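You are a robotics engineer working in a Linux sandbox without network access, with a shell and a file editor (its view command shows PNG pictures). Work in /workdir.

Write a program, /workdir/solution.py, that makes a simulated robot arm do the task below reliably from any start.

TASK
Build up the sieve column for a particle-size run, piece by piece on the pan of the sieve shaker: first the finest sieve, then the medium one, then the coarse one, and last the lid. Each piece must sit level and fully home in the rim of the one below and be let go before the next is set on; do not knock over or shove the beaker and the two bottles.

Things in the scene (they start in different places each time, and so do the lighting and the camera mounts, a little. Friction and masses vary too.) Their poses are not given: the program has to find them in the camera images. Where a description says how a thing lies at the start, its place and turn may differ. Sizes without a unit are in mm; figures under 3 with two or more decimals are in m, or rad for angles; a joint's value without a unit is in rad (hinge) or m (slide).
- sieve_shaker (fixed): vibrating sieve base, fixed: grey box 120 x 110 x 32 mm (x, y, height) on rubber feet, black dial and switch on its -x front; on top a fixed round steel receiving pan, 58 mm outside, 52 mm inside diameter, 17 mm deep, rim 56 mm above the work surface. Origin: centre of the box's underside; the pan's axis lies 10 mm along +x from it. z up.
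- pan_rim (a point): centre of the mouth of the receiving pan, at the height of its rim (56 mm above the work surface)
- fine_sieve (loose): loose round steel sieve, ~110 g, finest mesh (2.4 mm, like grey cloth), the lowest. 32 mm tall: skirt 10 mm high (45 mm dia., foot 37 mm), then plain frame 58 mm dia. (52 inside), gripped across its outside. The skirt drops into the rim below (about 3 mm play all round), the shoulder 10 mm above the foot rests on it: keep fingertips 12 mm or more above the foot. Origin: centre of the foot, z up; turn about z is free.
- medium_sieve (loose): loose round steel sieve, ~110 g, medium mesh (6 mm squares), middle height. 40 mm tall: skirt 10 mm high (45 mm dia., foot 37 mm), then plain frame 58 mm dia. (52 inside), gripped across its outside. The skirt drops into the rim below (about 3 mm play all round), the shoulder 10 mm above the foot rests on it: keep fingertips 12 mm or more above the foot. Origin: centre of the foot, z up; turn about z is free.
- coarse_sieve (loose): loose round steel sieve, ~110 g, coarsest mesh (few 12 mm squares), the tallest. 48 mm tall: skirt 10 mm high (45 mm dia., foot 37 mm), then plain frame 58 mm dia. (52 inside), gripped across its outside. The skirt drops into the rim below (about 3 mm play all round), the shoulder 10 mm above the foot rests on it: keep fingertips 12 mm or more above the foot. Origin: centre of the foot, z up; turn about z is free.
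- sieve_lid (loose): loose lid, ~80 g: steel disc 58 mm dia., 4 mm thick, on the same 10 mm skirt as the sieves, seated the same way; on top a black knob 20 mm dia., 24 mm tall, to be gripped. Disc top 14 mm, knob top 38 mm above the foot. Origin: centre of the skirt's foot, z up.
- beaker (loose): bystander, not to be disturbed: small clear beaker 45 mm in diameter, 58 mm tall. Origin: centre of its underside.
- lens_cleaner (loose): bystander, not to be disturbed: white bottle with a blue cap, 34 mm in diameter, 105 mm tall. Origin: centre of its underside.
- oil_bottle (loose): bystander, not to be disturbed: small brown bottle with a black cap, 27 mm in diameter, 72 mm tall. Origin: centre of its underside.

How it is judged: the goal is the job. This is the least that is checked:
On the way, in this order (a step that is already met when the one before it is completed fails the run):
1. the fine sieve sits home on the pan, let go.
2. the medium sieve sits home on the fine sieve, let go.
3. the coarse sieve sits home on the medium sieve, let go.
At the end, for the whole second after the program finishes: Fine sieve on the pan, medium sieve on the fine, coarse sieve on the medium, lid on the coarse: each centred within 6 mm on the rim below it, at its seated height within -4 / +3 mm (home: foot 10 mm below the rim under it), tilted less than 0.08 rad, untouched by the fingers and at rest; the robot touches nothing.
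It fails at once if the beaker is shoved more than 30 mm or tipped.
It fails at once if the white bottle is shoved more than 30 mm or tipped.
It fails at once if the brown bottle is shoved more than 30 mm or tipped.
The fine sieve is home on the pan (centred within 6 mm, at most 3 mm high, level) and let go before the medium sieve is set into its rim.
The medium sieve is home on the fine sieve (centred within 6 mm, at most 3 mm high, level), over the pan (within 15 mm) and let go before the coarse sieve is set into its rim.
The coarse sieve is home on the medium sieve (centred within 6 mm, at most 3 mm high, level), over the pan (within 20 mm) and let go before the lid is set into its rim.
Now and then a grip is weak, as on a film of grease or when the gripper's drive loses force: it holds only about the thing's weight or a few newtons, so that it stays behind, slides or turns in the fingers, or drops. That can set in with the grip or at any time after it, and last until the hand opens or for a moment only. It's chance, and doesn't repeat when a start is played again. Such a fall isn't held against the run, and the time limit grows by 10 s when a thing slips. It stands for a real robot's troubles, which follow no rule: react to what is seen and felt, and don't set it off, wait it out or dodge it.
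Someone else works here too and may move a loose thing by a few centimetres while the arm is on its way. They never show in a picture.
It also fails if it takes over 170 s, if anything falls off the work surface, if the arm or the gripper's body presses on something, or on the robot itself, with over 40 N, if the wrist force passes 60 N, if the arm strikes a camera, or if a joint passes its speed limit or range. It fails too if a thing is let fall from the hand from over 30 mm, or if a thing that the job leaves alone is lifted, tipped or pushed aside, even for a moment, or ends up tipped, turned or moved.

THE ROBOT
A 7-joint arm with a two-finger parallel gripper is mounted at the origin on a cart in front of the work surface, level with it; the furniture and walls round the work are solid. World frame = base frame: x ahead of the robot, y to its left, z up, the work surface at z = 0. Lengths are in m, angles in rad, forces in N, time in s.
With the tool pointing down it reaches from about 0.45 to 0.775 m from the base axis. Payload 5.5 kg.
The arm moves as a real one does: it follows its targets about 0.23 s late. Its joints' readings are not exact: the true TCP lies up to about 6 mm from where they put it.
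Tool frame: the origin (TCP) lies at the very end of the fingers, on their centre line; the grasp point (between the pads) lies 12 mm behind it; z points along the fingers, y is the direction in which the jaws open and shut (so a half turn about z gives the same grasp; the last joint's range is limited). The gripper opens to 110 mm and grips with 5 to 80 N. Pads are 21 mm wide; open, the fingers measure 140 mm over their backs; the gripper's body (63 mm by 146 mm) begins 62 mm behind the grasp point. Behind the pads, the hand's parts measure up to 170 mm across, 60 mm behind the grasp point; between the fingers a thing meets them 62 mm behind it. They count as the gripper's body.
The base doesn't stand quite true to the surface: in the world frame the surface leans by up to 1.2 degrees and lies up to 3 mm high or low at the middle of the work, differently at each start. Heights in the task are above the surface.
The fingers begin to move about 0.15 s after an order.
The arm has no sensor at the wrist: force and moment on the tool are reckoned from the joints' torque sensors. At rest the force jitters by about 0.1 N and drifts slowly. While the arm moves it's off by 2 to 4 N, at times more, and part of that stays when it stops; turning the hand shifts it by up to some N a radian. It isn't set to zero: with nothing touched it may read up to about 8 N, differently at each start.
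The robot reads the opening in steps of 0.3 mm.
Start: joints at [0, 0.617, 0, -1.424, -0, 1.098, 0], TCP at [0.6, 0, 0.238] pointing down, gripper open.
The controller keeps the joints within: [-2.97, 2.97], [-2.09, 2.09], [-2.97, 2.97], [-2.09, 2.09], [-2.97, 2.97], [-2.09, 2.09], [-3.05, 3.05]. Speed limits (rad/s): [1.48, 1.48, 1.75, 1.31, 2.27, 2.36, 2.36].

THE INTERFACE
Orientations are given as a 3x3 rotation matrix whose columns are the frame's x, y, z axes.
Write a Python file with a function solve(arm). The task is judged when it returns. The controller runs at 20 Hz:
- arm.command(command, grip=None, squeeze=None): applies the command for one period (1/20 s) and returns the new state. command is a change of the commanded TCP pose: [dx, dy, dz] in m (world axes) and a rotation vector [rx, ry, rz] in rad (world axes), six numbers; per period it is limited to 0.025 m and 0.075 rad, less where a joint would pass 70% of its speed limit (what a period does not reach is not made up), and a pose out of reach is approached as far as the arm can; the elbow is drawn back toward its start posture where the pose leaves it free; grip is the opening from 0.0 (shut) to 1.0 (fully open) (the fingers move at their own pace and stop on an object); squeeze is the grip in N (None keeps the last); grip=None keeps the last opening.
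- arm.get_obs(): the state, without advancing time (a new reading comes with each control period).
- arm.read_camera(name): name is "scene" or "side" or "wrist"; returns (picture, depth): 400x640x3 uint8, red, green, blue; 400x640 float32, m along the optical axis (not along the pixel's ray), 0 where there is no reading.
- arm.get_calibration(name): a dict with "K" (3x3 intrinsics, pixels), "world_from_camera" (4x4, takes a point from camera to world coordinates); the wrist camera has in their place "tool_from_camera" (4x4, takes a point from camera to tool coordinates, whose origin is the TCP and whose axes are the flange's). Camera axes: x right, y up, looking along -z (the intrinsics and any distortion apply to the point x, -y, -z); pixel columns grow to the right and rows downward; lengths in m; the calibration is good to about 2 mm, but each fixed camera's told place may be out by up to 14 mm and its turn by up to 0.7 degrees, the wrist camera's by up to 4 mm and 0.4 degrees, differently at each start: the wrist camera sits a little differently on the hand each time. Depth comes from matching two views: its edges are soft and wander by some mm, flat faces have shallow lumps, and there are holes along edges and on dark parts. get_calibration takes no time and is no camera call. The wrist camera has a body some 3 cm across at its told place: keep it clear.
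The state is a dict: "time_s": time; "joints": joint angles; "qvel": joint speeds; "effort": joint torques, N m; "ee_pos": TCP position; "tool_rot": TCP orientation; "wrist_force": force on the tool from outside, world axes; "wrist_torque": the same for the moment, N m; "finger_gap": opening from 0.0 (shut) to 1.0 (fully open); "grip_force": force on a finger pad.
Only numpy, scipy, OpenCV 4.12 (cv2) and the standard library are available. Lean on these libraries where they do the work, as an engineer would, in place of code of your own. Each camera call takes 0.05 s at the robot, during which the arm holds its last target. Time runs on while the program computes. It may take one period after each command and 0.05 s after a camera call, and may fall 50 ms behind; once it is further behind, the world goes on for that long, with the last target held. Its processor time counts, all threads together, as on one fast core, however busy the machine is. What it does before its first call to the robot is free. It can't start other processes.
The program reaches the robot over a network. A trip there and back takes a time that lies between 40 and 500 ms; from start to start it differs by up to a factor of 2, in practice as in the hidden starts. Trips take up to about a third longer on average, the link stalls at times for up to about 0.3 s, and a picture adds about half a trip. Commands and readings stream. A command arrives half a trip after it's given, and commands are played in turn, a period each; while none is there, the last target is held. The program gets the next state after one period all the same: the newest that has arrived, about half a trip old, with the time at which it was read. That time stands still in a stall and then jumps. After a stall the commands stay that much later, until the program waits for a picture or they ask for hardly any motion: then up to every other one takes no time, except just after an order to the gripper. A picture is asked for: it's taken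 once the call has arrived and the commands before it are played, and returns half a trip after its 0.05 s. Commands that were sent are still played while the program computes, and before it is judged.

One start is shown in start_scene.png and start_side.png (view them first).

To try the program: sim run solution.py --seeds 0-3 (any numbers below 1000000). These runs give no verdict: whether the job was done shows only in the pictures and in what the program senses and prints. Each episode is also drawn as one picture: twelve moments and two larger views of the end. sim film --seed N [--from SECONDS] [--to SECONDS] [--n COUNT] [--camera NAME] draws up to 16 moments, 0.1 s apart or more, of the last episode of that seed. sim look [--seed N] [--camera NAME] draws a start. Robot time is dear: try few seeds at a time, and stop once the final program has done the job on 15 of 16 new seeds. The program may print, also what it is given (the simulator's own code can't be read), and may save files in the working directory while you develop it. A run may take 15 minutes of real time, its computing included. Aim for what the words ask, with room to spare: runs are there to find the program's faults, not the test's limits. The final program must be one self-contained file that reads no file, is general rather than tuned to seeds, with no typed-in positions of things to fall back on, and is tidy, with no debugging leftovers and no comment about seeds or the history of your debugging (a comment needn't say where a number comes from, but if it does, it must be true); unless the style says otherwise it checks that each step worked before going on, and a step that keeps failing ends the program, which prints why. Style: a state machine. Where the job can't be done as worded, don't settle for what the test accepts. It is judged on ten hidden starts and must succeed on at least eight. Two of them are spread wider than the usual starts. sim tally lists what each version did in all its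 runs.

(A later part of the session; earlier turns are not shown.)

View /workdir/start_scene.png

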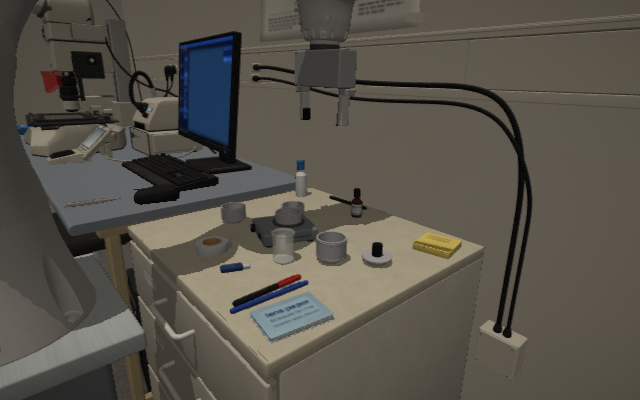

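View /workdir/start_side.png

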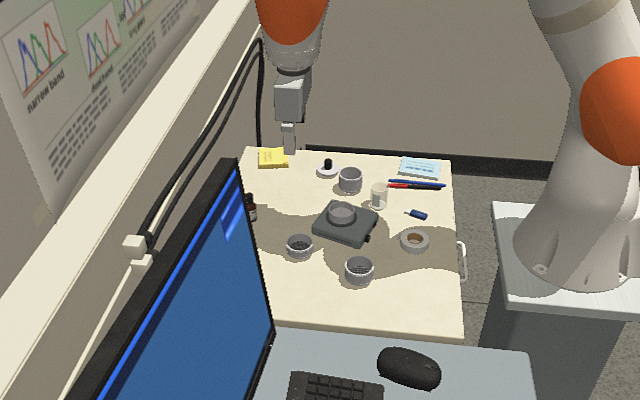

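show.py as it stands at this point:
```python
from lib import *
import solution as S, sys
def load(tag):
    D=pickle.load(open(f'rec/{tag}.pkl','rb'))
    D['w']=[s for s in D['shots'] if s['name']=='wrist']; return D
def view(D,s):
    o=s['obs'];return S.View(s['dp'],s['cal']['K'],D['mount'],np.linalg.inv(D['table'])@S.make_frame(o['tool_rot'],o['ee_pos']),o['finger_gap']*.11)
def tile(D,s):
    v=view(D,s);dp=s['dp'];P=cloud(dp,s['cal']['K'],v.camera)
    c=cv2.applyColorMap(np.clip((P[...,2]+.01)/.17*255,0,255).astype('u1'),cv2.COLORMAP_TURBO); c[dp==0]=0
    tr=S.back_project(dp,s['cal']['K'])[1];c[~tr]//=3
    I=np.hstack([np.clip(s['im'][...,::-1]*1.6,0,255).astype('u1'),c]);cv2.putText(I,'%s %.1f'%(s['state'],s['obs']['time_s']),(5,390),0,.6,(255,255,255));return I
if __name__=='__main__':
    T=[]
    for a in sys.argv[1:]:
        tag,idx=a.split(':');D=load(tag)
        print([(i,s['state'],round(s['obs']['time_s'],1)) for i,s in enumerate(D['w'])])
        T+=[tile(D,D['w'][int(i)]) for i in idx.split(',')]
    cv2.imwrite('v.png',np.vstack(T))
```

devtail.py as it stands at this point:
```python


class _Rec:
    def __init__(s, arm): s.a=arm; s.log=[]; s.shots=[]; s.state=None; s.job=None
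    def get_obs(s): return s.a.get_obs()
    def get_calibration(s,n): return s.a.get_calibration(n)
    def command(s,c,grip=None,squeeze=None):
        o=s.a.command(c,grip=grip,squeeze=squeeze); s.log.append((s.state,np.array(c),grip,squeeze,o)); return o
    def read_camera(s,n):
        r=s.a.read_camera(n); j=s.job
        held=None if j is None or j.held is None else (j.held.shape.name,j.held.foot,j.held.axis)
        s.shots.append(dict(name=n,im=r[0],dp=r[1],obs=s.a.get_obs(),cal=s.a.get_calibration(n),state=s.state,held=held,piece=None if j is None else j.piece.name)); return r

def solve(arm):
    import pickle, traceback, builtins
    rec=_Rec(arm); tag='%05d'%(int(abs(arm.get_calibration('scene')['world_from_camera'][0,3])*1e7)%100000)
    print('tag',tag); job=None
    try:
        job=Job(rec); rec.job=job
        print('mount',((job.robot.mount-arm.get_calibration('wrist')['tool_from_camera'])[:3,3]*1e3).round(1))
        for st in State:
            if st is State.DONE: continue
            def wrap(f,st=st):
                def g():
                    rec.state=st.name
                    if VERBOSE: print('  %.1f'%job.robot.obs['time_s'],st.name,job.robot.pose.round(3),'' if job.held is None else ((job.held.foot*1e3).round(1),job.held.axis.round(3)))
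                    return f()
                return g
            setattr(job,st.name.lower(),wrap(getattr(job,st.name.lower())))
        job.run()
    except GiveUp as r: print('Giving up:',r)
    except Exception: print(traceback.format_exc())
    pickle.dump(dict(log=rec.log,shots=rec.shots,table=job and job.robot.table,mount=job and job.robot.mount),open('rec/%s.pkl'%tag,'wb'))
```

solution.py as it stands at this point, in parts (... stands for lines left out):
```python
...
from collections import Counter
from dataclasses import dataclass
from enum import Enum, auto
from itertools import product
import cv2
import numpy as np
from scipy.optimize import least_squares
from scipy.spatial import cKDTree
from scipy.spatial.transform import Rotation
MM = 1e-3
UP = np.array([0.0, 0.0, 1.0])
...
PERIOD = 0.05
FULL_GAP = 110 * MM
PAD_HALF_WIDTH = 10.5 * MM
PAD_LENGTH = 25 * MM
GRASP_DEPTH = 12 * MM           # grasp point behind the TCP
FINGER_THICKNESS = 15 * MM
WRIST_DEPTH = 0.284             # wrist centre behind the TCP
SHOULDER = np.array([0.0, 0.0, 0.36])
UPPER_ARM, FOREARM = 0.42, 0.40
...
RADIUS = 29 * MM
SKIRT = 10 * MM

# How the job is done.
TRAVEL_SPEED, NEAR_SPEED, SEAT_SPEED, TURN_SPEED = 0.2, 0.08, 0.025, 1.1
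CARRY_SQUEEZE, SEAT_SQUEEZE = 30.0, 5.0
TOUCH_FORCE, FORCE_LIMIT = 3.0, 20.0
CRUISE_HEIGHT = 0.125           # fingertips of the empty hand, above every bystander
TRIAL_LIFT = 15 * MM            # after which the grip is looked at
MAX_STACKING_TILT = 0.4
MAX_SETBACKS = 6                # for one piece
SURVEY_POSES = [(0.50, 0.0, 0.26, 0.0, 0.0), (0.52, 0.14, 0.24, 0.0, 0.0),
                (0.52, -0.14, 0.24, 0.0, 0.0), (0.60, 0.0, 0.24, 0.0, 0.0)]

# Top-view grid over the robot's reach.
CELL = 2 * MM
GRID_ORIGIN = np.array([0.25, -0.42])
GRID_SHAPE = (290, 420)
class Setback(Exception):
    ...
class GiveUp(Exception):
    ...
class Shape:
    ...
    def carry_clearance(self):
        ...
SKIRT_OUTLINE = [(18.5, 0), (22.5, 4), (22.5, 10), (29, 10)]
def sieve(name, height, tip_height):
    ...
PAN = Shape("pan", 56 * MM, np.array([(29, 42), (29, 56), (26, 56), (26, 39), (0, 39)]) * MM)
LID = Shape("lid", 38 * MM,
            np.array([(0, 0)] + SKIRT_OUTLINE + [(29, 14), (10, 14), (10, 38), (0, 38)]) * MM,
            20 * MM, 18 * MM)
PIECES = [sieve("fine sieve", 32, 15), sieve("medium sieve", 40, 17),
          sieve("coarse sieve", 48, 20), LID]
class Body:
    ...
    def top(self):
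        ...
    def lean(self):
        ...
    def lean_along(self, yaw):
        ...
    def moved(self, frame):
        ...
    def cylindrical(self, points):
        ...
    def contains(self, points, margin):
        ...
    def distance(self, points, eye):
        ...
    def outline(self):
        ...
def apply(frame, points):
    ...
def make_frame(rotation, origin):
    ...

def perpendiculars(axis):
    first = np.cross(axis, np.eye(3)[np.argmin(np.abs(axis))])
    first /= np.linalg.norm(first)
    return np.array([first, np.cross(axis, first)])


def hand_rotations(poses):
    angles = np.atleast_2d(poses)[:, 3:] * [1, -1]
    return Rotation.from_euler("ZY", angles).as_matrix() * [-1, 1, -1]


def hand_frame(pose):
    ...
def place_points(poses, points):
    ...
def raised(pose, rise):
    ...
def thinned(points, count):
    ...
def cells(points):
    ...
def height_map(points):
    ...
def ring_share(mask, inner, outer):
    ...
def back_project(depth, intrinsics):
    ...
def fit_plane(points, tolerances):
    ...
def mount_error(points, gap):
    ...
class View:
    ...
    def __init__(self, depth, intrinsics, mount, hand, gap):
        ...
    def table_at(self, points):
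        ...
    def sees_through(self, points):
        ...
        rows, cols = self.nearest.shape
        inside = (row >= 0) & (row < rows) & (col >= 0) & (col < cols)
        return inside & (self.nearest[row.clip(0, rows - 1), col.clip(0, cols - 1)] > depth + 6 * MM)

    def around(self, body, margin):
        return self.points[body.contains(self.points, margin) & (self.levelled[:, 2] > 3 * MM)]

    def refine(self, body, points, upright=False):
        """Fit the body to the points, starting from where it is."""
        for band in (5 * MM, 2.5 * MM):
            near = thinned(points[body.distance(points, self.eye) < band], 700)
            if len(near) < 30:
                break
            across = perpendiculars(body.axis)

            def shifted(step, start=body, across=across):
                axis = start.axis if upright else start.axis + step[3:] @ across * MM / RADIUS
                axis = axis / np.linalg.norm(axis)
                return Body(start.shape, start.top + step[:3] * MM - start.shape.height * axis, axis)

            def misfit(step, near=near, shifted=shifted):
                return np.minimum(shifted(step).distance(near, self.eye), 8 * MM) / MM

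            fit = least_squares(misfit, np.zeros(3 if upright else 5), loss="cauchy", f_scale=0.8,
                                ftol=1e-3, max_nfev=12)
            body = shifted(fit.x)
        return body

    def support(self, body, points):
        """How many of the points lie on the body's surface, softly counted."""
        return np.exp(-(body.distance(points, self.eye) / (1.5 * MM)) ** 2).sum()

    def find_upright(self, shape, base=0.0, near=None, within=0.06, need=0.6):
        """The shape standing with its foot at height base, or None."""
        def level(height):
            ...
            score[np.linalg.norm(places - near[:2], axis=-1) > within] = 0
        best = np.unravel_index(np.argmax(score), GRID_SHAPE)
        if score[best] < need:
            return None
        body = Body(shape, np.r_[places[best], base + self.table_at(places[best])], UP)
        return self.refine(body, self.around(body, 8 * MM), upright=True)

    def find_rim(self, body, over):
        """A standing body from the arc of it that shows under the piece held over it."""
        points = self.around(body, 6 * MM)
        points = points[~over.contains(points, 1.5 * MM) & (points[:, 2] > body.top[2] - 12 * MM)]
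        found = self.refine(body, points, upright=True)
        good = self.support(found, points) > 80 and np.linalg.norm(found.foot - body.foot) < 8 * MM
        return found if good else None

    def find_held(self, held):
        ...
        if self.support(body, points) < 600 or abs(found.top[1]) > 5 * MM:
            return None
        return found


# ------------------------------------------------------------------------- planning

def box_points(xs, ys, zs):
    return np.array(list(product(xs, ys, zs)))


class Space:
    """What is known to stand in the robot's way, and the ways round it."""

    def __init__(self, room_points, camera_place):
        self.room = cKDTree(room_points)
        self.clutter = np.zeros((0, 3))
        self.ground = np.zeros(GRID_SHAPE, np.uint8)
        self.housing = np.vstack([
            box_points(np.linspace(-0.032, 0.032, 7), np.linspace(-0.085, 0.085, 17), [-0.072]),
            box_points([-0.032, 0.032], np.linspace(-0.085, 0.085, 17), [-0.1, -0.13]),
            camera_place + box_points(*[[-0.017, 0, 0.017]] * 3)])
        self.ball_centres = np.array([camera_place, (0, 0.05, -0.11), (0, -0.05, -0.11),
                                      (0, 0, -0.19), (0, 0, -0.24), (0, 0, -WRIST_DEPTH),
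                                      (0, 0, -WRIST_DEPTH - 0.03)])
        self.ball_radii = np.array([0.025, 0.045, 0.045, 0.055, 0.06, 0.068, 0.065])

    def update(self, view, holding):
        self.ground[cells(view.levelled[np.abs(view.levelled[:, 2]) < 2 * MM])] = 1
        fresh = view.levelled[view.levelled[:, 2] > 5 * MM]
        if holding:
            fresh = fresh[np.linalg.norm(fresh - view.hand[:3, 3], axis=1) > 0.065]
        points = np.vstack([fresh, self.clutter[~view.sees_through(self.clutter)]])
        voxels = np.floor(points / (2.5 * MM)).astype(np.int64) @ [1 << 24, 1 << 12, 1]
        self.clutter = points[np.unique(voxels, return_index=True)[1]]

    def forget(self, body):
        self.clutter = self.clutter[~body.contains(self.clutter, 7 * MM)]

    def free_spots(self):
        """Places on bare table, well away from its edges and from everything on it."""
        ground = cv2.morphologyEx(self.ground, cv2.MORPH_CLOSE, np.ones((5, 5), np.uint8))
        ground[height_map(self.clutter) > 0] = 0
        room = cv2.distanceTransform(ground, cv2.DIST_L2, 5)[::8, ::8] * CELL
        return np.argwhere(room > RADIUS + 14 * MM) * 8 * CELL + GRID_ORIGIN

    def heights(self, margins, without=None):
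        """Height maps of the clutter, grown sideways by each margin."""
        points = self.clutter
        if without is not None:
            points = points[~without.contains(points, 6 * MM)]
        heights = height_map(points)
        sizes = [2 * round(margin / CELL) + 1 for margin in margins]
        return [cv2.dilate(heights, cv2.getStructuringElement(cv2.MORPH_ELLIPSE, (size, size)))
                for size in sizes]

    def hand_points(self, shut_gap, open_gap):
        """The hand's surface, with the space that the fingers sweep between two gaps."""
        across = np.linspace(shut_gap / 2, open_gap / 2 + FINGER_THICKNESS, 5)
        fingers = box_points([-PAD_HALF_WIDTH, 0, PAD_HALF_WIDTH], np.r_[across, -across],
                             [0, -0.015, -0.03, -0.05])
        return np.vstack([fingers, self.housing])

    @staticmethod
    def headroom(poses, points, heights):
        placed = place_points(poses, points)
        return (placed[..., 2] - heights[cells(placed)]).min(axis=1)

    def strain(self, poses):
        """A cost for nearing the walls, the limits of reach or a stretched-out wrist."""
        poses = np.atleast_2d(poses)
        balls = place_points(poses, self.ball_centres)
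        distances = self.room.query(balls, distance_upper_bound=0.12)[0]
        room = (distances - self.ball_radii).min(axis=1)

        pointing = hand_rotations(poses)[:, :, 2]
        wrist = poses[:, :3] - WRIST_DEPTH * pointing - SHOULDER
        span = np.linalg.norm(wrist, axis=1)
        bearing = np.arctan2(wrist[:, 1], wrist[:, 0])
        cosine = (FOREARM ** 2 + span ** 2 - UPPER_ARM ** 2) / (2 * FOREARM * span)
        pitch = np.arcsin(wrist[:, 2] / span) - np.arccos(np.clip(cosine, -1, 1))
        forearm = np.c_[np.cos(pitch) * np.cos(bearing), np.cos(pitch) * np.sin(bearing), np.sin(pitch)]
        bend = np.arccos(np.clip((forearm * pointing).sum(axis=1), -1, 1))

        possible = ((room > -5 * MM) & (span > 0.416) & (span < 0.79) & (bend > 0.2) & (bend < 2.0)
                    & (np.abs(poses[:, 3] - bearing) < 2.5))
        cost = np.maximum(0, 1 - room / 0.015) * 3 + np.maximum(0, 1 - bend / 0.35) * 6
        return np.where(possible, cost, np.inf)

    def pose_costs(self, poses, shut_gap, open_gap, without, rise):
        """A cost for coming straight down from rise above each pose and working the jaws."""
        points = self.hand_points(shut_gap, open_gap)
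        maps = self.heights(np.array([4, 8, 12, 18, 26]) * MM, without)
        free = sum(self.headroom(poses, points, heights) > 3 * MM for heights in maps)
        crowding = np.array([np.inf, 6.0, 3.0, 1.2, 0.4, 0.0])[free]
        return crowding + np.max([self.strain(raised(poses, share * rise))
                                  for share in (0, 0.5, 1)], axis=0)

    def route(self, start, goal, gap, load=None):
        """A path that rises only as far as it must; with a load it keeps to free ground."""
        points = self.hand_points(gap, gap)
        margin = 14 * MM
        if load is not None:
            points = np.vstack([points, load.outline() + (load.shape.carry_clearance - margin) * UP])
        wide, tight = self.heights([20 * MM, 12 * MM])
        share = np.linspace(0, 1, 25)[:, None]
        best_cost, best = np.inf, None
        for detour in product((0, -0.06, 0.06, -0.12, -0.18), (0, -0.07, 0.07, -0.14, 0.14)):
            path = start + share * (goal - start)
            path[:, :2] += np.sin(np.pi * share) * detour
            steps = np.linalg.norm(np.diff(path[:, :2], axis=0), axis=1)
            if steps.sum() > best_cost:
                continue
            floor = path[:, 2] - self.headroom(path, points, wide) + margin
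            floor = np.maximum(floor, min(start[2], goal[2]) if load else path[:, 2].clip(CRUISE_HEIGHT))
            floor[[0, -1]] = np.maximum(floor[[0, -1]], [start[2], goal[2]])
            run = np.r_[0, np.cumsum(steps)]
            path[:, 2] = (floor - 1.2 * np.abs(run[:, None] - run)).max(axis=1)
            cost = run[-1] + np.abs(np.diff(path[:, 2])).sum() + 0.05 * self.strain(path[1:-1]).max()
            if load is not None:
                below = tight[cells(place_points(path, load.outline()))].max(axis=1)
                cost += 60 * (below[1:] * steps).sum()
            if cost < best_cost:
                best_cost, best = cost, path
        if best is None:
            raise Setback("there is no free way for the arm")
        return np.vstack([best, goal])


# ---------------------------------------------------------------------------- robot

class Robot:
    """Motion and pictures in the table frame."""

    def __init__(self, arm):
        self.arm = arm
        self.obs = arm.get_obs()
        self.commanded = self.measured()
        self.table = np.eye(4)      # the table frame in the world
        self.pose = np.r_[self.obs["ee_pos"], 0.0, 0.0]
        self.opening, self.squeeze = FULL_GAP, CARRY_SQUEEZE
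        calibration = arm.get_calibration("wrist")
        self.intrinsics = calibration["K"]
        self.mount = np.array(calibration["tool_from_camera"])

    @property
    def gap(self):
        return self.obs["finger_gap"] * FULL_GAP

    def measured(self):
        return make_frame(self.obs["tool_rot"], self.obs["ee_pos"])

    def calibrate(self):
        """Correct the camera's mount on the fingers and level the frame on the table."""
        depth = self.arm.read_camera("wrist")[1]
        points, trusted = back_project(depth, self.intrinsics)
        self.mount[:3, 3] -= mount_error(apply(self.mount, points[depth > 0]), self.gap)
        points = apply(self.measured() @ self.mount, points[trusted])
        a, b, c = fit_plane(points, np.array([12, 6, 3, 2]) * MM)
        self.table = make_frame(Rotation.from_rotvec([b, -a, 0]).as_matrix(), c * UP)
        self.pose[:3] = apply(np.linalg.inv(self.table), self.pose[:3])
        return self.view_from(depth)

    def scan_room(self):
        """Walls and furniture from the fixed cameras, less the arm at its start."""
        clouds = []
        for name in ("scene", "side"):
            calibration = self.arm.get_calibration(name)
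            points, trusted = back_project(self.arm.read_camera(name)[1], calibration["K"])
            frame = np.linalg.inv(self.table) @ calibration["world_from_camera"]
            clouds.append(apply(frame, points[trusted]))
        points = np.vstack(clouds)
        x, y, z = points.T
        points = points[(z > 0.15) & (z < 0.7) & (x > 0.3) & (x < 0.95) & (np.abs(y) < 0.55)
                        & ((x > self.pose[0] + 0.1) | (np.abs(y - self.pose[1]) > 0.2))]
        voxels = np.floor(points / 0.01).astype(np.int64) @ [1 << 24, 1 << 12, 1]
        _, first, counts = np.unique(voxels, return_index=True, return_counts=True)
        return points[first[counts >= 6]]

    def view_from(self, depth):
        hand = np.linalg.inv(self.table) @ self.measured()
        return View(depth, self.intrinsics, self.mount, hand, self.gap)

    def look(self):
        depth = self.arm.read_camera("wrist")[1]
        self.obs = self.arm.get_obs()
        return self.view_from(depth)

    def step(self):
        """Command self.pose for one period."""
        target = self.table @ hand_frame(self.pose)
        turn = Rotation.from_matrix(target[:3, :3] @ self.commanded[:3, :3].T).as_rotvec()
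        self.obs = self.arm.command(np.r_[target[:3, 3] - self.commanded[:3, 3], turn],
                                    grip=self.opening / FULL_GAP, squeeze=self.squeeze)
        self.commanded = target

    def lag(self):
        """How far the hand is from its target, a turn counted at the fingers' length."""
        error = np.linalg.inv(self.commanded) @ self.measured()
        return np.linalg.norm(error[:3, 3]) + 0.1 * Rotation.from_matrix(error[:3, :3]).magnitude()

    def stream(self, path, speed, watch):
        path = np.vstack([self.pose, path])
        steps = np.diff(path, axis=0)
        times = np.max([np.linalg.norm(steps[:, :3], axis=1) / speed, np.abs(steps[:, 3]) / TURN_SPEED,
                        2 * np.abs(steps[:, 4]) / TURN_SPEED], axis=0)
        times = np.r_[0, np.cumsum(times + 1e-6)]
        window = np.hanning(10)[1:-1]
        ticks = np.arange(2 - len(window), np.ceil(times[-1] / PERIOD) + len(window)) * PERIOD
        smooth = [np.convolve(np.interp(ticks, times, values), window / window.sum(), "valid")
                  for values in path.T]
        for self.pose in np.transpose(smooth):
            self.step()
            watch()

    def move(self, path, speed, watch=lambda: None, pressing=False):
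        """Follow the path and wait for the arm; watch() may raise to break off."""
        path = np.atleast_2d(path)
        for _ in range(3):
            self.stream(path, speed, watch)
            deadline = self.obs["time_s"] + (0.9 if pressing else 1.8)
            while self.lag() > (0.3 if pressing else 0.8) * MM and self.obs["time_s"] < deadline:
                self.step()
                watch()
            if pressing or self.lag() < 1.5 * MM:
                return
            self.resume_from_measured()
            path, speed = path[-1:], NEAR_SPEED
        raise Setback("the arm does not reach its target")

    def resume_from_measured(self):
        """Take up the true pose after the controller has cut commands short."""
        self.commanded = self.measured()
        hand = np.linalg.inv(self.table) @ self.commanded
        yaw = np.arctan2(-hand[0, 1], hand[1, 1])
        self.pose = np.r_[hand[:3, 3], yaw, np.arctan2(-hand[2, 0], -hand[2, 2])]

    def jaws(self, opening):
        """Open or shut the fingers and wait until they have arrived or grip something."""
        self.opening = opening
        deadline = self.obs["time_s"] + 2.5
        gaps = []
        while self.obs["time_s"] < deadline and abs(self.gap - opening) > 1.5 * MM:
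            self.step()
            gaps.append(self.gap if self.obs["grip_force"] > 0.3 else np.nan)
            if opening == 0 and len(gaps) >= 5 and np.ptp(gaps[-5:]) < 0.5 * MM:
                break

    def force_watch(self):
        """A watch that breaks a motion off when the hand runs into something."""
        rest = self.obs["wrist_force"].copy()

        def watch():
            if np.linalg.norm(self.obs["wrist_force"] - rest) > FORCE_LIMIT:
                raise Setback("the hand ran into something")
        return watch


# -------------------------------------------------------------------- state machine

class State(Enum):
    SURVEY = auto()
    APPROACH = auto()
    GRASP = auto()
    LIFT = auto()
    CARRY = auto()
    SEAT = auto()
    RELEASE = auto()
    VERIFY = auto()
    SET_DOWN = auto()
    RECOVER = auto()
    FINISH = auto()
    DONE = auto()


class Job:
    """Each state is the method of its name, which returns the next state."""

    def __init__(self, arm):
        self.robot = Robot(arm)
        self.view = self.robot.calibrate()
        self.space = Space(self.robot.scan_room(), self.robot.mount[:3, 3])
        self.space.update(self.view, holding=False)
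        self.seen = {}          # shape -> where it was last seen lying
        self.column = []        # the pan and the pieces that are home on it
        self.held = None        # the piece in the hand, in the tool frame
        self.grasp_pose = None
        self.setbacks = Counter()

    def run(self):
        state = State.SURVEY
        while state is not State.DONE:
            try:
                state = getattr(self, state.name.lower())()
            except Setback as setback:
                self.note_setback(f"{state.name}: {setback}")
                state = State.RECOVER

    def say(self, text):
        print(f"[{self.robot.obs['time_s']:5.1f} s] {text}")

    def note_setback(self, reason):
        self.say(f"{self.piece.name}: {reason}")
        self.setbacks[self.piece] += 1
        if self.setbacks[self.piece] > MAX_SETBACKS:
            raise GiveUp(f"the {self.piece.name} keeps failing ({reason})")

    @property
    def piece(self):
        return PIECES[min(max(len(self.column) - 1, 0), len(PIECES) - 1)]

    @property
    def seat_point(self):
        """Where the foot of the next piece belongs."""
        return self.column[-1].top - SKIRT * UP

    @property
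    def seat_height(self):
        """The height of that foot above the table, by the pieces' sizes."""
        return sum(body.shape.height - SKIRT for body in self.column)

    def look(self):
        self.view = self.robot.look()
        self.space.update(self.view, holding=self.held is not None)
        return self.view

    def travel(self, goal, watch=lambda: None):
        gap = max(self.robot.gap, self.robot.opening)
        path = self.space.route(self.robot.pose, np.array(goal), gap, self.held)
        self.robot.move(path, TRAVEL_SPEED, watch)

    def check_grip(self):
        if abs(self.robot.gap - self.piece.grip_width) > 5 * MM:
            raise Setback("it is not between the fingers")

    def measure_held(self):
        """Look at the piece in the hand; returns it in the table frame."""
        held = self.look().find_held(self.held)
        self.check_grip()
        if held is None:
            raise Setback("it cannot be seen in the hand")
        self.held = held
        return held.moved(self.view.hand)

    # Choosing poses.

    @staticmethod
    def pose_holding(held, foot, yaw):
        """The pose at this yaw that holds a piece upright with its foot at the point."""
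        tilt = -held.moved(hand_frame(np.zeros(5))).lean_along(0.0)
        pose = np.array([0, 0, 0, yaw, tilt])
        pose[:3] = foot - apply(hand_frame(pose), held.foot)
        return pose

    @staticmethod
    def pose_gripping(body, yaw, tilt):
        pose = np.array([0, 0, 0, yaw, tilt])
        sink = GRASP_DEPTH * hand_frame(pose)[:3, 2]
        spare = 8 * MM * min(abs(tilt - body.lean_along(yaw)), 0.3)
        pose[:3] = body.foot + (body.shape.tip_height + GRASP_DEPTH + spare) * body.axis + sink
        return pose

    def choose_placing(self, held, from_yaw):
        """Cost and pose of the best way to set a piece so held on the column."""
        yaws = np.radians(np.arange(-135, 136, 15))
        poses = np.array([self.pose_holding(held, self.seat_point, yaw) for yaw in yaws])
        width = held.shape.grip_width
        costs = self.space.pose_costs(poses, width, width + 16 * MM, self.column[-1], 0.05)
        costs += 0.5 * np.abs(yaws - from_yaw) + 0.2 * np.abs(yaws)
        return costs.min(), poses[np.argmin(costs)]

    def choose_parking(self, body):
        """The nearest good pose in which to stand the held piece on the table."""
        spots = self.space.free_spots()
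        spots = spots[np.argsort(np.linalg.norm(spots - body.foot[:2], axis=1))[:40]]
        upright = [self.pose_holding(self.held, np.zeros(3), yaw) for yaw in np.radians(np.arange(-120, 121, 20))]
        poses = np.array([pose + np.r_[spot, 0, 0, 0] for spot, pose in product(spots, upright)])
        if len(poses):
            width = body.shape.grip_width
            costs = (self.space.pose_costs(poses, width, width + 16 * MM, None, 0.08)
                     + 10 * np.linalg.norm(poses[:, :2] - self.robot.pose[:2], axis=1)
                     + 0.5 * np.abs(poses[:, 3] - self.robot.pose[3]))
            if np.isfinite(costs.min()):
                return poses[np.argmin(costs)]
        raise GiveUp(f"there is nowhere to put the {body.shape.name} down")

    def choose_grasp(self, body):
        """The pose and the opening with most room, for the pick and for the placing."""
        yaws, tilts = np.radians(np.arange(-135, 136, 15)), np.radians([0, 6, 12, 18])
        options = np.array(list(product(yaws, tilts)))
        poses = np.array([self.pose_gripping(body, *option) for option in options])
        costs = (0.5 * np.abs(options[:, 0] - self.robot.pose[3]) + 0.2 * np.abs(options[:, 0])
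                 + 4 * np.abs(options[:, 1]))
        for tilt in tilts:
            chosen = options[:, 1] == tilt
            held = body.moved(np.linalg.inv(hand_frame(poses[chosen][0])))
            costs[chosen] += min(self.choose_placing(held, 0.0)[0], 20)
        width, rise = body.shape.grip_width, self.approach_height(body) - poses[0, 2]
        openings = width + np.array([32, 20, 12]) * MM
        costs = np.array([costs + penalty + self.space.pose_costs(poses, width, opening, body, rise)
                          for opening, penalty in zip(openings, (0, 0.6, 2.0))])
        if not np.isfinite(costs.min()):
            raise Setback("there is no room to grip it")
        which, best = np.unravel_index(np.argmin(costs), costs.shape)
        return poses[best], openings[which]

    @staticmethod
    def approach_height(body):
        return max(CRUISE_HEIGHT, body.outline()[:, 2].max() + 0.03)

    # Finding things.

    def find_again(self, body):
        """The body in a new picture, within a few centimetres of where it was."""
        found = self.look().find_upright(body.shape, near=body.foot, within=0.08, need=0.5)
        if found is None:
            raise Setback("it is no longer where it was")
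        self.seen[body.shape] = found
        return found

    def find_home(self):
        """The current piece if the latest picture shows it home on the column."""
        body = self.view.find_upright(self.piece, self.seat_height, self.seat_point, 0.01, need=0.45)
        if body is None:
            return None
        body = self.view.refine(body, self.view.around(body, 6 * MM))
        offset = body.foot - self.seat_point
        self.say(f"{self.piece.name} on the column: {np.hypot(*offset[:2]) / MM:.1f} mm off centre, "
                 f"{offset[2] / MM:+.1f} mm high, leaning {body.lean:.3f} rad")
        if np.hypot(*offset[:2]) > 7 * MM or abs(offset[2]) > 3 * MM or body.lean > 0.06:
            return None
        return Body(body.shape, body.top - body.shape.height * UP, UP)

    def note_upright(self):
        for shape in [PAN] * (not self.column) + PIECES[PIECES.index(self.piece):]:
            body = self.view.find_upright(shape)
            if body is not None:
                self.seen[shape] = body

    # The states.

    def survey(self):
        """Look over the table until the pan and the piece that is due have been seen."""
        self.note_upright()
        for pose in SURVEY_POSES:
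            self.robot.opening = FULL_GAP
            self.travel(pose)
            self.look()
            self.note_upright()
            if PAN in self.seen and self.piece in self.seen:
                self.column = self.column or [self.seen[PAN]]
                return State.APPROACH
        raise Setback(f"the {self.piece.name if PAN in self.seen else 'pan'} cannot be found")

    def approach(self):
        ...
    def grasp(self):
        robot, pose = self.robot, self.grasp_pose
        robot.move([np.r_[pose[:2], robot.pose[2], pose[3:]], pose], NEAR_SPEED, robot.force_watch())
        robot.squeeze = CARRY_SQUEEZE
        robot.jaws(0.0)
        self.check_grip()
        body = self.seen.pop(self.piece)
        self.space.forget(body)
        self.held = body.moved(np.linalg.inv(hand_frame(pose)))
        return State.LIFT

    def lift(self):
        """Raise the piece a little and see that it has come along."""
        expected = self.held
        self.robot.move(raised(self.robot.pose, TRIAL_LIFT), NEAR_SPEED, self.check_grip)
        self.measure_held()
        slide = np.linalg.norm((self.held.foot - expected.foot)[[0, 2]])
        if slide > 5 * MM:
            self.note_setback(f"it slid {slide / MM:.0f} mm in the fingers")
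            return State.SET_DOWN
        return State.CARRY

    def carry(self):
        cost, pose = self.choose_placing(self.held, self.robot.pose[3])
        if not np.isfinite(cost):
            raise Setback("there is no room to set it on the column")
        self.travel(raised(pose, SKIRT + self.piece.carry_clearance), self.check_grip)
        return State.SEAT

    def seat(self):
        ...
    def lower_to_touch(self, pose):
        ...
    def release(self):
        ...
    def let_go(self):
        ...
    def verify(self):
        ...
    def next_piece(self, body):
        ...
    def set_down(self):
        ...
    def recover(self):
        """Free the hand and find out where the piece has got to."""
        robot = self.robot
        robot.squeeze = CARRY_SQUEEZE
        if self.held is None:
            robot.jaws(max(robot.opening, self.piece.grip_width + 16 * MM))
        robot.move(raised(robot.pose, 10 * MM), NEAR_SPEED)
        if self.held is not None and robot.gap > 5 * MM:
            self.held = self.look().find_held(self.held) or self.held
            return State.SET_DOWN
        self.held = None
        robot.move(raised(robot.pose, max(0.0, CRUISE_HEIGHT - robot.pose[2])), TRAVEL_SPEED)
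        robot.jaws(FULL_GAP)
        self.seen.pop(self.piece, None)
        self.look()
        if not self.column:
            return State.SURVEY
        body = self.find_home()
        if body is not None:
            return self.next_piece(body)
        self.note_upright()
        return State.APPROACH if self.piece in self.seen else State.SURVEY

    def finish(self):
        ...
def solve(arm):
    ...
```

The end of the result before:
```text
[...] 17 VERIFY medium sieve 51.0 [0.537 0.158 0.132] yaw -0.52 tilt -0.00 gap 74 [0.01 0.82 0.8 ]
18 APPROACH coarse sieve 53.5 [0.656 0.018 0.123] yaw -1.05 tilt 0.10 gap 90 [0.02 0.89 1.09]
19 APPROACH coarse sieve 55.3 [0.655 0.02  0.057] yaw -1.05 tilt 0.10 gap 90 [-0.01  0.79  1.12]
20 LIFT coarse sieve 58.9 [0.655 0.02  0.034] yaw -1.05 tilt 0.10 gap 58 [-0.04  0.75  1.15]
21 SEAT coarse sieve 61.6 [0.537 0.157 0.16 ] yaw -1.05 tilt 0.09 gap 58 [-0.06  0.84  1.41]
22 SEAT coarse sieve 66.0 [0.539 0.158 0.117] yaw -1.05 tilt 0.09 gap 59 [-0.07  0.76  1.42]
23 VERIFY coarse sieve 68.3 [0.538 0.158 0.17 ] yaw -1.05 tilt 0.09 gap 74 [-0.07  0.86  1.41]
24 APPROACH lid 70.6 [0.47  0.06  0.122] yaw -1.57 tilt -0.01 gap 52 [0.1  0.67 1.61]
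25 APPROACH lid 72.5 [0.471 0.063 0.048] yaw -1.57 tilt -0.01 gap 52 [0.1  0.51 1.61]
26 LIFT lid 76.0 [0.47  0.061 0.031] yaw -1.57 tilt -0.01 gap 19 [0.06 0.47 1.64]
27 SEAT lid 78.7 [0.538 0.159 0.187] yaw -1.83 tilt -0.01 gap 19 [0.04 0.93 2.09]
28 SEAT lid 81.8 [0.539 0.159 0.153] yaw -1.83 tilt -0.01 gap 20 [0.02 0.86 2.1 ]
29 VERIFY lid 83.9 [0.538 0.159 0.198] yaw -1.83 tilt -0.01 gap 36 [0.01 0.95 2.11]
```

```bash
cd /workdir; cat > cl.py <<'E'
from show import *
D=load(sys.argv[1]);idx=[int(i) for i in sys.argv[2].split(',')]
sp=S.Space(np.array([[2.,0,0]]),D['mount'][:3,3]);T=[]
for i,s in enumerate(D['w']):
    v=view(D,s);sp.update(v,s['held'] is not None)
    if i in idx:
        H=S.height_map(sp.clutter)[260:50:-1,360:60:-1]
        I=cv2.applyColorMap(np.clip(H/.12*255,0,255).astype('u1'),cv2.COLORMAP_TURBO);I[H==0]=0;T.append(cv2.resize(I,None,fx=2.5,fy=2.5,interpolation=0))
cv2.imwrite('v.png',np.vstack([np.hstack(T[i:i+2]) for i in range(0,len(T),2)]))
E
python3 cl.py 08307 1,8,9,10,11,23
```

View /workdir/v.png

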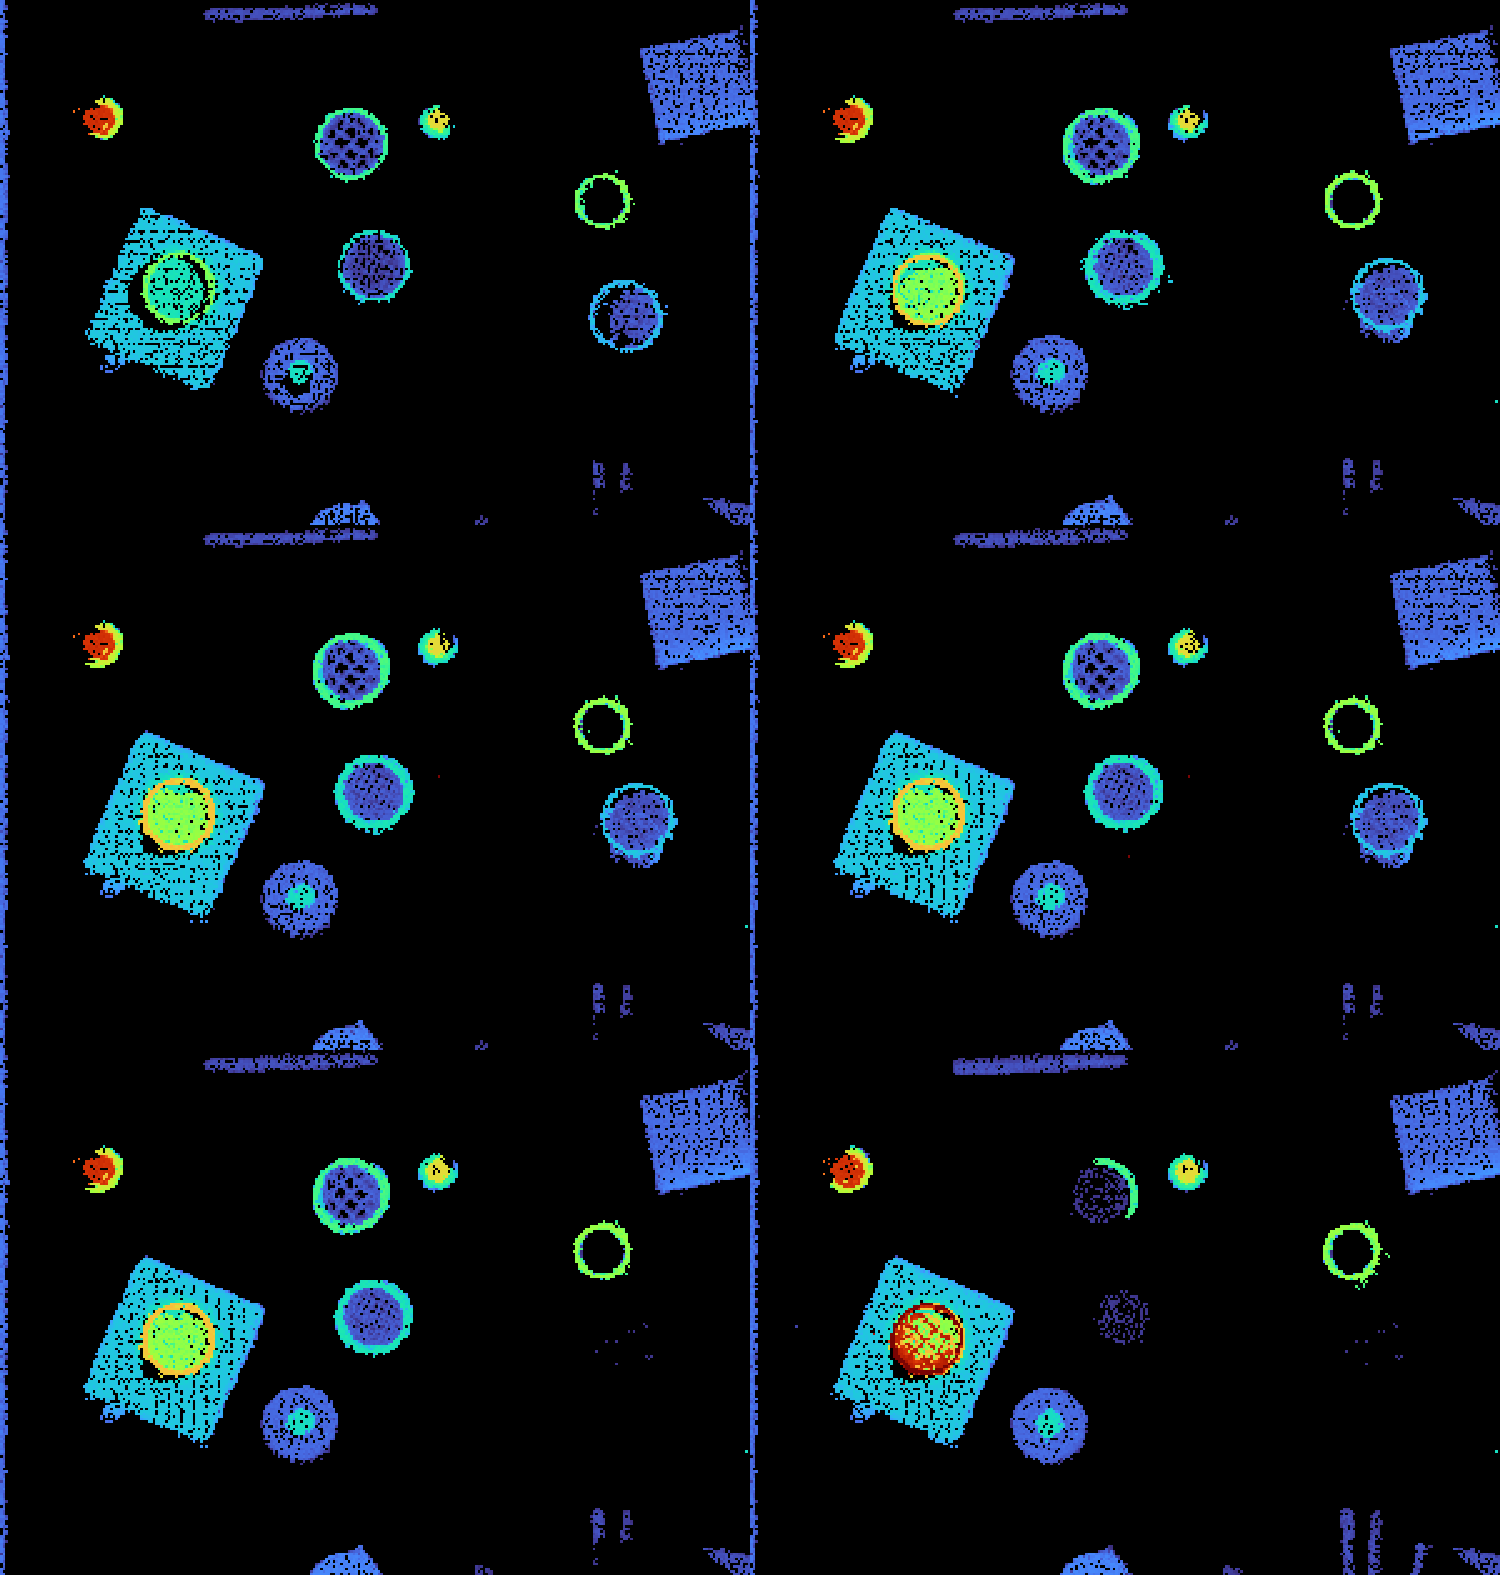

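```bash
cd /workdir; cat > ed.py <<'E'
s=open('solution.py').read()
def rep(a,b):
    global s
    assert s.count(a)==1,(s.count(a),a)
    s=s.replace(a,b)
def between(a,b,new):
    global s
    i=s.index(a);j=s.index(b,i);s=s[:i]+new+s[j:]
def save(): open('solution.py','w').write(s)
E
python3 - <<'E'
from ed import *
rep('''        self.clutter = points[np.unique(voxels, return_index=True)[1]]
''','''        points = points[np.unique(voxels, return_index=True)[1]]
        self.clutter = points[cKDTree(points).query(points, k=[6])[0][:, 0] < 5 * MM]
''')
rep('''    def refine(self, body, points, upright=False):''','''    def refine(self, body, points, upright=False, bands=(5 * MM, 2.5 * MM)):''')
rep("for band in (5 * MM, 2.5 * MM):","for band in bands:")
rep("distance(near, self.eye), 8 * MM) / MM","distance(near, self.eye), 12 * MM) / MM")
rep("f_scale=0.8,\n                                ftol","\n                                f_scale=band / (4 * MM), ftol")
rep('loss="cauchy", \n','loss="cauchy",\n')
rep("def support(self, body, points):","def support(self, body, points, softness=1.5 * MM):")
rep("self.eye) / (1.5 * MM)) ** 2)","self.eye) / softness) ** 2)")
rep('''    def find_rim(self''','''    def find_fallen(self, shape, background):
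        """The shape lying in any attitude, among what stands out of the background heights."""
        fresh = self.points[self.levelled[:, 2] > background[cells(self.levelled)] + 4 * MM]
        mask = np.zeros(GRID_SHAPE, np.uint8)
        mask[cells(fresh)] = 1
        mask = cv2.morphologyEx(mask, cv2.MORPH_CLOSE, np.ones((7, 7), np.uint8))
        count, labels, stats, _ = cv2.connectedComponentsWithStats(mask)
        areas = stats[:, cv2.CC_STAT_AREA] * CELL ** 2
        sizes = stats[:, [cv2.CC_STAT_WIDTH, cv2.CC_STAT_HEIGHT]].max(axis=1) * CELL
        blobs = [label for label in range(1, count) if areas[label] > 6e-4 and 0.04 < sizes[label] < 0.1]
        for label in sorted(blobs, key=lambda label: -areas[label])[:3]:
            body = self.fit_any_attitude(shape, fresh[labels[cells(fresh)] == label])
            if body is not None:
                return body
        return None

    def fit_any_attitude(self, shape, points):
        sample = thinned(points, 150)
        low, high = np.percentile(points, [1, 99], axis=0)
        guesses = []
        for axis in spread_directions(120):
            outline = Body(shape, np.zeros(3), axis).outline()
            foot = np.r_[(low + high - outline.min(0) - outline.max(0))[:2] / 2,
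                         high[2] - outline[:, 2].max()]
            shifts = box_points([-6, 0, 6], [-6, 0, 6], [0]) * MM
            guesses.append(max(((self.support(body, sample, 3 * MM), body)
                                for body in (Body(shape, foot + shift, axis) for shift in shifts)),
                               key=lambda scored: scored[0]))
        guesses.sort(key=lambda scored: -scored[0])
        fits = [self.refine(body, thinned(points, 400), bands=np.array([10, 5, 2.5]) * MM)
                for _, body in guesses[:10]]
        scores = [self.support(body, points) / len(points) - 2 * self.sees_through(body.outline()).mean()
                  for body in fits]
        return fits[np.argmax(scores)] if max(scores) > 0.4 else None

    def find_rim(self''')
rep('''def hand_rotations(''','''def spread_directions(count):
    """Unit vectors spread evenly over the sphere."""
    z = np.linspace(1, -1, count)
    angles = np.arange(count) * np.pi * (3 - np.sqrt(5))
    return np.c_[np.sqrt(1 - z * z) * np.cos(angles), np.sqrt(1 - z * z) * np.sin(angles), z]


def box_points(xs, ys, zs):
    return np.array(list(product(xs, ys, zs)))


def hand_rotations(''')
rep('''def box_points(xs, ys, zs):
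    return np.array(list(product(xs, ys, zs)))


class Space''','class Space')
rep('''    def route(self''','''    def passage_costs(self, start, goals):
        """A cost for what the arm meets on the straight way to each goal."""
        return np.minimum(8.0, np.max([self.strain(raised(start + share * (goals - start), 0.03))
                                       for share in (0.2, 0.4, 0.6, 0.8)], axis=0))

    def route(self''')
rep('''    def choose_placing(self, held, from_yaw):''','''    def choose_placing(self, held, start):''')
rep('''        costs += 0.5 * np.abs(yaws - from_yaw) + 0.2 * np.abs(yaws)
''','''        costs += self.space.passage_costs(start, poses) + 0.5 * np.abs(yaws - start[3]) + 0.2 * np.abs(yaws)
''')
rep("self.choose_placing(self.held, self.robot.pose[3])","self.choose_placing(self.held, self.robot.pose)")
rep('''                     + 10 * np.linalg.norm(poses''','''                     + self.space.passage_costs(self.robot.pose, poses)
                     + 10 * np.linalg.norm(poses''')
between('''        yaws, tilts = np.radians(np.arange(-135, 136, 15)), np''','''        width, rise =''','''        if body.lean == 0:
            tilts = np.radians([0, 6, 12, 18])
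            options = product(np.radians(np.arange(-135, 136, 15)), tilts)
        else:
            options = [(yaw, tilt) for yaw, tilt
                       in product(np.radians(np.arange(-170, 171, 5)), np.radians(np.arange(-60, 61, 10)))
                       if abs(body.axis[:2] @ [-np.sin(yaw), np.cos(yaw)]) < 0.07
                       and abs(tilt - body.lean_along(yaw)) < MAX_TURNING_TILT]
            if not options:
                raise GiveUp(f"the {body.shape.name} lies upside down and cannot be turned over")
        poses = np.array([self.pose_gripping(body, *option) for option in options])
        yaws, tilts = poses[:, 3:].T
        upright_tilts = tilts - [body.lean_along(yaw) for yaw in yaws]
        costs = (0.5 * np.abs(yaws - self.robot.pose[3]) + 0.2 * np.abs(yaws) + np.abs(tilts)
                 + 3 * np.abs(upright_tilts) + (upright_tilts < -MAX_STACKING_TILT))
        if body.lean == 0:
            for tilt in np.unique(tilts):
                pose = self.pose_gripping(body, 0.0, tilt)
                held = body.moved(np.linalg.inv(hand_frame(pose)))
                costs[tilts == tilt] += min(self.choose_placing(held, pose)[0], 20)
''')
rep('''            tilts = np.radians([0, 6, 12, 18])
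            options = product(np.radians(np.arange(-135, 136, 15)), tilts)
''','''            options = product(np.radians(np.arange(-135, 136, 15)), np.radians([0, 6, 12, 18]))
''')
rep('''MAX_STACKING_TILT = 0.4
''','''MAX_STACKING_TILT = 0.4         # of the hand that sets a piece on the column
MAX_TURNING_TILT = 1.15         # of the hand that stands a fallen piece up
''')
between("    def find_again(self","    def find_home(self",'''    def find_piece(self, near=None):
        """The piece that is due in the latest picture, standing or fallen; or None."""
        view = self.view
        body = view.find_upright(self.piece, near=near, within=0.08, need=0.6 if near is None else 0.5)
        if body is not None:
            free = view.refine(body, view.around(body, 6 * MM))
            return free if free.lean > 0.1 else body
        return None if self.background is None else view.find_fallen(self.piece, self.background)

    def find_again(self, body):
        """The piece in a new picture; it may have been moved by a few centimetres."""
        self.look()
        found = self.find_piece(near=body.foot)
        if found is None:
            raise Setback("it is no longer where it was")
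        self.seen[self.piece] = found
        return found

''')
between("    def note_upright(self","    # The states.",'''    def take_stock(self):
        """Note whatever is still needed and shows in the latest picture."""
        for shape in [PAN] * (not self.column) + PIECES[PIECES.index(self.piece):]:
            body = self.find_piece() if shape is self.piece else self.view.find_upright(shape)
            if body is not None:
                self.seen[shape] = body

''')
import ed
ed.s=ed.s.replace("self.note_upright()","self.take_stock()")
rep('''        self.grasp_pose = None
''','''        self.grasp_pose = None
        self.background = None  # heights of all but the piece, as of the latest grip
''')
rep('''        self.space.forget(body)
''','''        self.space.forget(body)
        self.background, = self.space.heights([4 * MM])
''')
rep('''            return State.SET_DOWN
        return State.CARRY
''','''            return State.SET_DOWN
        if self.robot.obs["grip_force"] < CARRY_SQUEEZE / 2:
            self.note_setback("the grip is weak")
            return State.SET_DOWN
        return State.CARRY
''')
rep('''        if not np.isfinite(cost):
            raise Setback("there is no room to set it on the column")
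''','''        if abs(pose[4]) > MAX_STACKING_TILT or not np.isfinite(cost):
            self.note_setback("it needs another grip to go on the column")
            return State.SET_DOWN
''')
rep('''        robot.move(raised(robot.pose, 10 * MM), NEAR_SPEED)
        if self.held''','''        height = max(robot.pose[2], apply(np.linalg.inv(robot.table), robot.obs["ee_pos"])[2])
        robot.move(raised(robot.pose, height + 10 * MM - robot.pose[2]), TRAVEL_SPEED)
        if self.held''')
save()
s=open('devtail.py').read()
s=s.replace("        o=s.a.command(","""        if s.state!=s.last: s.last=s.state; s.n=0
        s.n+=1
        j=s.job
        if DROP and j is not None and j.held is not None and s.drops<2 and j.piece.name not in s.done and s.state=='CARRY':
            d=np.linalg.norm(j.robot.pose[:2]-j.seat_point[:2])
            if s.want is None: s.want=s.rng.choice(DROP); 
            if s.rng2[PIECES.index(j.piece)] and d<s.want: s.open=8; s.done.add(j.piece.name); s.drops+=1; print('FORCED DROP',j.piece.name,round(d,3)); s.want=None
        if s.open>0: s.open-=1; grip=(j.piece.grip_width+.003)/.11
        o=s.a.command(""")
s=s.replace("s.job=None\n","s.job=None; s.last=None; s.drops=0; s.done=set(); s.open=0; s.want=None; s.rng=np.random.default_rng(); s.rng2=s.rng.permutation([1,1,0,0])\n",1)
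open('devtail.py','w').write(s)
E
cat > mk.sh <<'E'
(cat solution.py devtail.py; echo "VERBOSE=${1:-1}"; echo "DROP=${2:-[]}") > dev.py
E
sh mk.sh 0 "[.04,.06,.08,.11,.14]"; sim run dev.py --seeds 6-9
```

```text
seed 6: stopped at 119.31 s: the program stopped with an error, or used up its computing time (119.31 s, 10.47 s of it while the program computed)
  peaks (forces smoothed over 0.04 s; joint_speed as a share of its limit): {'wrist_N': 12.0, 'joint_speed': 0.54}
  printed:
    Traceback (most recent call last):
      File "/workdir/dev.py", line 1093, in solve
        pickle.dump(dict(log=rec.log,shots=rec.shots,table=job and job.robot.table,mount=job and job.robot.mount),open('rec/%s.pkl'%tag,'wb'))
        ~~~~~~~~~~~^^^^^^^^^^^^^^^^^^^^^^^^^^^^^^^^^^^^^^^^^^^^^^^^^^^^^^^^^^^^^^^^^^^^^^^^^^^^^^^^^^^^^^^^^^^^^^^^^^^^^^^^^^^^^^^^^^^^^^^^^^^
    OSError: [Errno 27] File too large
    tag 38264
    mount [0.6 0.8 3.6]
    FORCED DROP fine sieve 0.057
    [ 13.4 s] fine sieve: CARRY: it is not between the fingers
    [ 32.9 s] fine sieve on the column: 0.5 mm off centre, +0.6 mm high, leaning 0.012 rad
    [ 48.6 s] medium sieve on the column: 0.5 mm off centre, +0.0 mm high, leaning 0.006 rad
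    FORCED DROP coarse sieve 0.04
    [ 59.7 s] coarse sieve: CARRY: it is not between the fingers
    [ 75.0 s] coarse sieve: it needs another grip to go on the column
    [103.0 s] coarse sieve on the column: 0.5 mm off centre, +0.0 mm high, leaning 0.001 rad
    [119.2 s] lid on the column: 0.4 mm off centre, +0.3 mm high, leaning 0.006 rad
    [119.2 s] the column is complete
seed 7: ran (43.91 s, 5.97 s of it while the program computed)
  peaks (forces smoothed over 0.04 s; joint_speed as a share of its limit): {'wrist_N': 11.73, 'joint_speed': 0.43}
  printed:
    tag 02102
    mount [ 0.9 -1.7  2.1]
    [ 18.9 s] fine sieve on the column: 0.2 mm off centre, -0.0 mm high, leaning 0.003 rad
    FORCED DROP medium sieve 0.057
    [ 29.1 s] medium sieve: CARRY: it is not between the fingers
    [ 31.4 s] medium sieve: APPROACH: there is no room to grip it
    [ 33.6 s] medium sieve: APPROACH: there is no room to grip it
    [ 35.6 s] medium sieve: APPROACH: there is no room to grip it
    [ 37.7 s] medium sieve: APPROACH: there is no room to grip it
    [ 39.8 s] medium sieve: APPROACH: there is no room to grip it
    [ 41.9 s] medium sieve: APPROACH: there is no room to grip it
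    Giving up: the medium sieve keeps failing (APPROACH: there is no room to grip it)
seed 8: ran (60.91 s, 8.07 s of it while the program computed)
  peaks (forces smoothed over 0.04 s; joint_speed as a share of its limit): {'wrist_N': 10.45, 'joint_speed': 0.42}; upsets: ['fine_sieve was moved 16 mm at 4.3 s']
  printed:
    tag 12910
    mount [ 0.  -2.   2.6]
    [ 20.7 s] fine sieve on the column: 0.4 mm off centre, +0.0 mm high, leaning 0.003 rad
    [ 36.7 s] medium sieve on the column: 0.5 mm off centre, -0.1 mm high, leaning 0.003 rad
    FORCED DROP coarse sieve 0.038
    [ 45.9 s] coarse sieve: CARRY: it is not between the fingers
    [ 48.1 s] coarse sieve: APPROACH: there is no room to grip it
    [ 50.1 s] coarse sieve: APPROACH: there is no room to grip it
    [ 52.3 s] coarse sieve: APPROACH: there is no room to grip it
    [ 54.6 s] coarse sieve: APPROACH: there is no room to grip it
    [ 56.8 s] coarse sieve: APPROACH: there is no room to grip it
    [ 59.0 s] coarse sieve: APPROACH: there is no room to grip it
    Giving up: the coarse sieve keeps failing (APPROACH: there is no room to grip it)
seed 9: stopped at 128.57 s: the program stopped with an error, or used up its computing time (128.57 s, 15.35 s of it while the program computed)
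  peaks (forces smoothed over 0.04 s; joint_speed as a share of its limit): {'wrist_N': 10.68, 'joint_speed': 0.47}; upsets: ['fine_sieve was moved 22 mm at 4.4 s']
  printed:
    Traceback (most recent call last):
      File "/workdir/dev.py", line 1093, in solve
        pickle.dump(dict(log=rec.log,shots=rec.shots,table=job and job.robot.table,mount=job and job.robot.mount),open('rec/%s.pkl'%tag,'wb'))
        ~~~~~~~~~~~^^^^^^^^^^^^^^^^^^^^^^^^^^^^^^^^^^^^^^^^^^^^^^^^^^^^^^^^^^^^^^^^^^^^^^^^^^^^^^^^^^^^^^^^^^^^^^^^^^^^^^^^^^^^^^^^^^^^^^^^^^^
    OSError: [Errno 27] File too large
    tag 52012
    mount [0.6 1.1 2.1]
    [ 19.5 s] fine sieve on the column: 0.6 mm off centre, -0.1 mm high, leaning 0.019 rad
    [ 37.3 s] medium sieve on the column: 1.0 mm off centre, -0.3 mm high, leaning 0.020 rad
    [ 42.9 s] coarse sieve: APPROACH: it is no longer where it was
    FORCED DROP coarse sieve 0.079
    [ 60.3 s] coarse sieve: CARRY: it is not between the fingers
    [ 73.6 s] coarse sieve: it needs another grip to go on the column
    [100.4 s] coarse sieve on the column: 0.6 mm off centre, +0.1 mm high, leaning 0.011 rad
    FORCED DROP lid 0.105
    [109.8 s] lid: CARRY: it is not between the fingers
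    [128.5 s] lid on the column: 0.5 mm off centre, +0.3 mm high, leaning 0.010 rad
    [128.5 s] the column is complete
seed 6 drawn, picture: /workdir/pics/film_19_6.png
seed 7 drawn, picture: /workdir/pics/film_19_7.png
seed 8 drawn, picture: /workdir/pics/film_19_8.png
seed 9 drawn, picture: /workdir/pics/film_19_9.png
4 run
```

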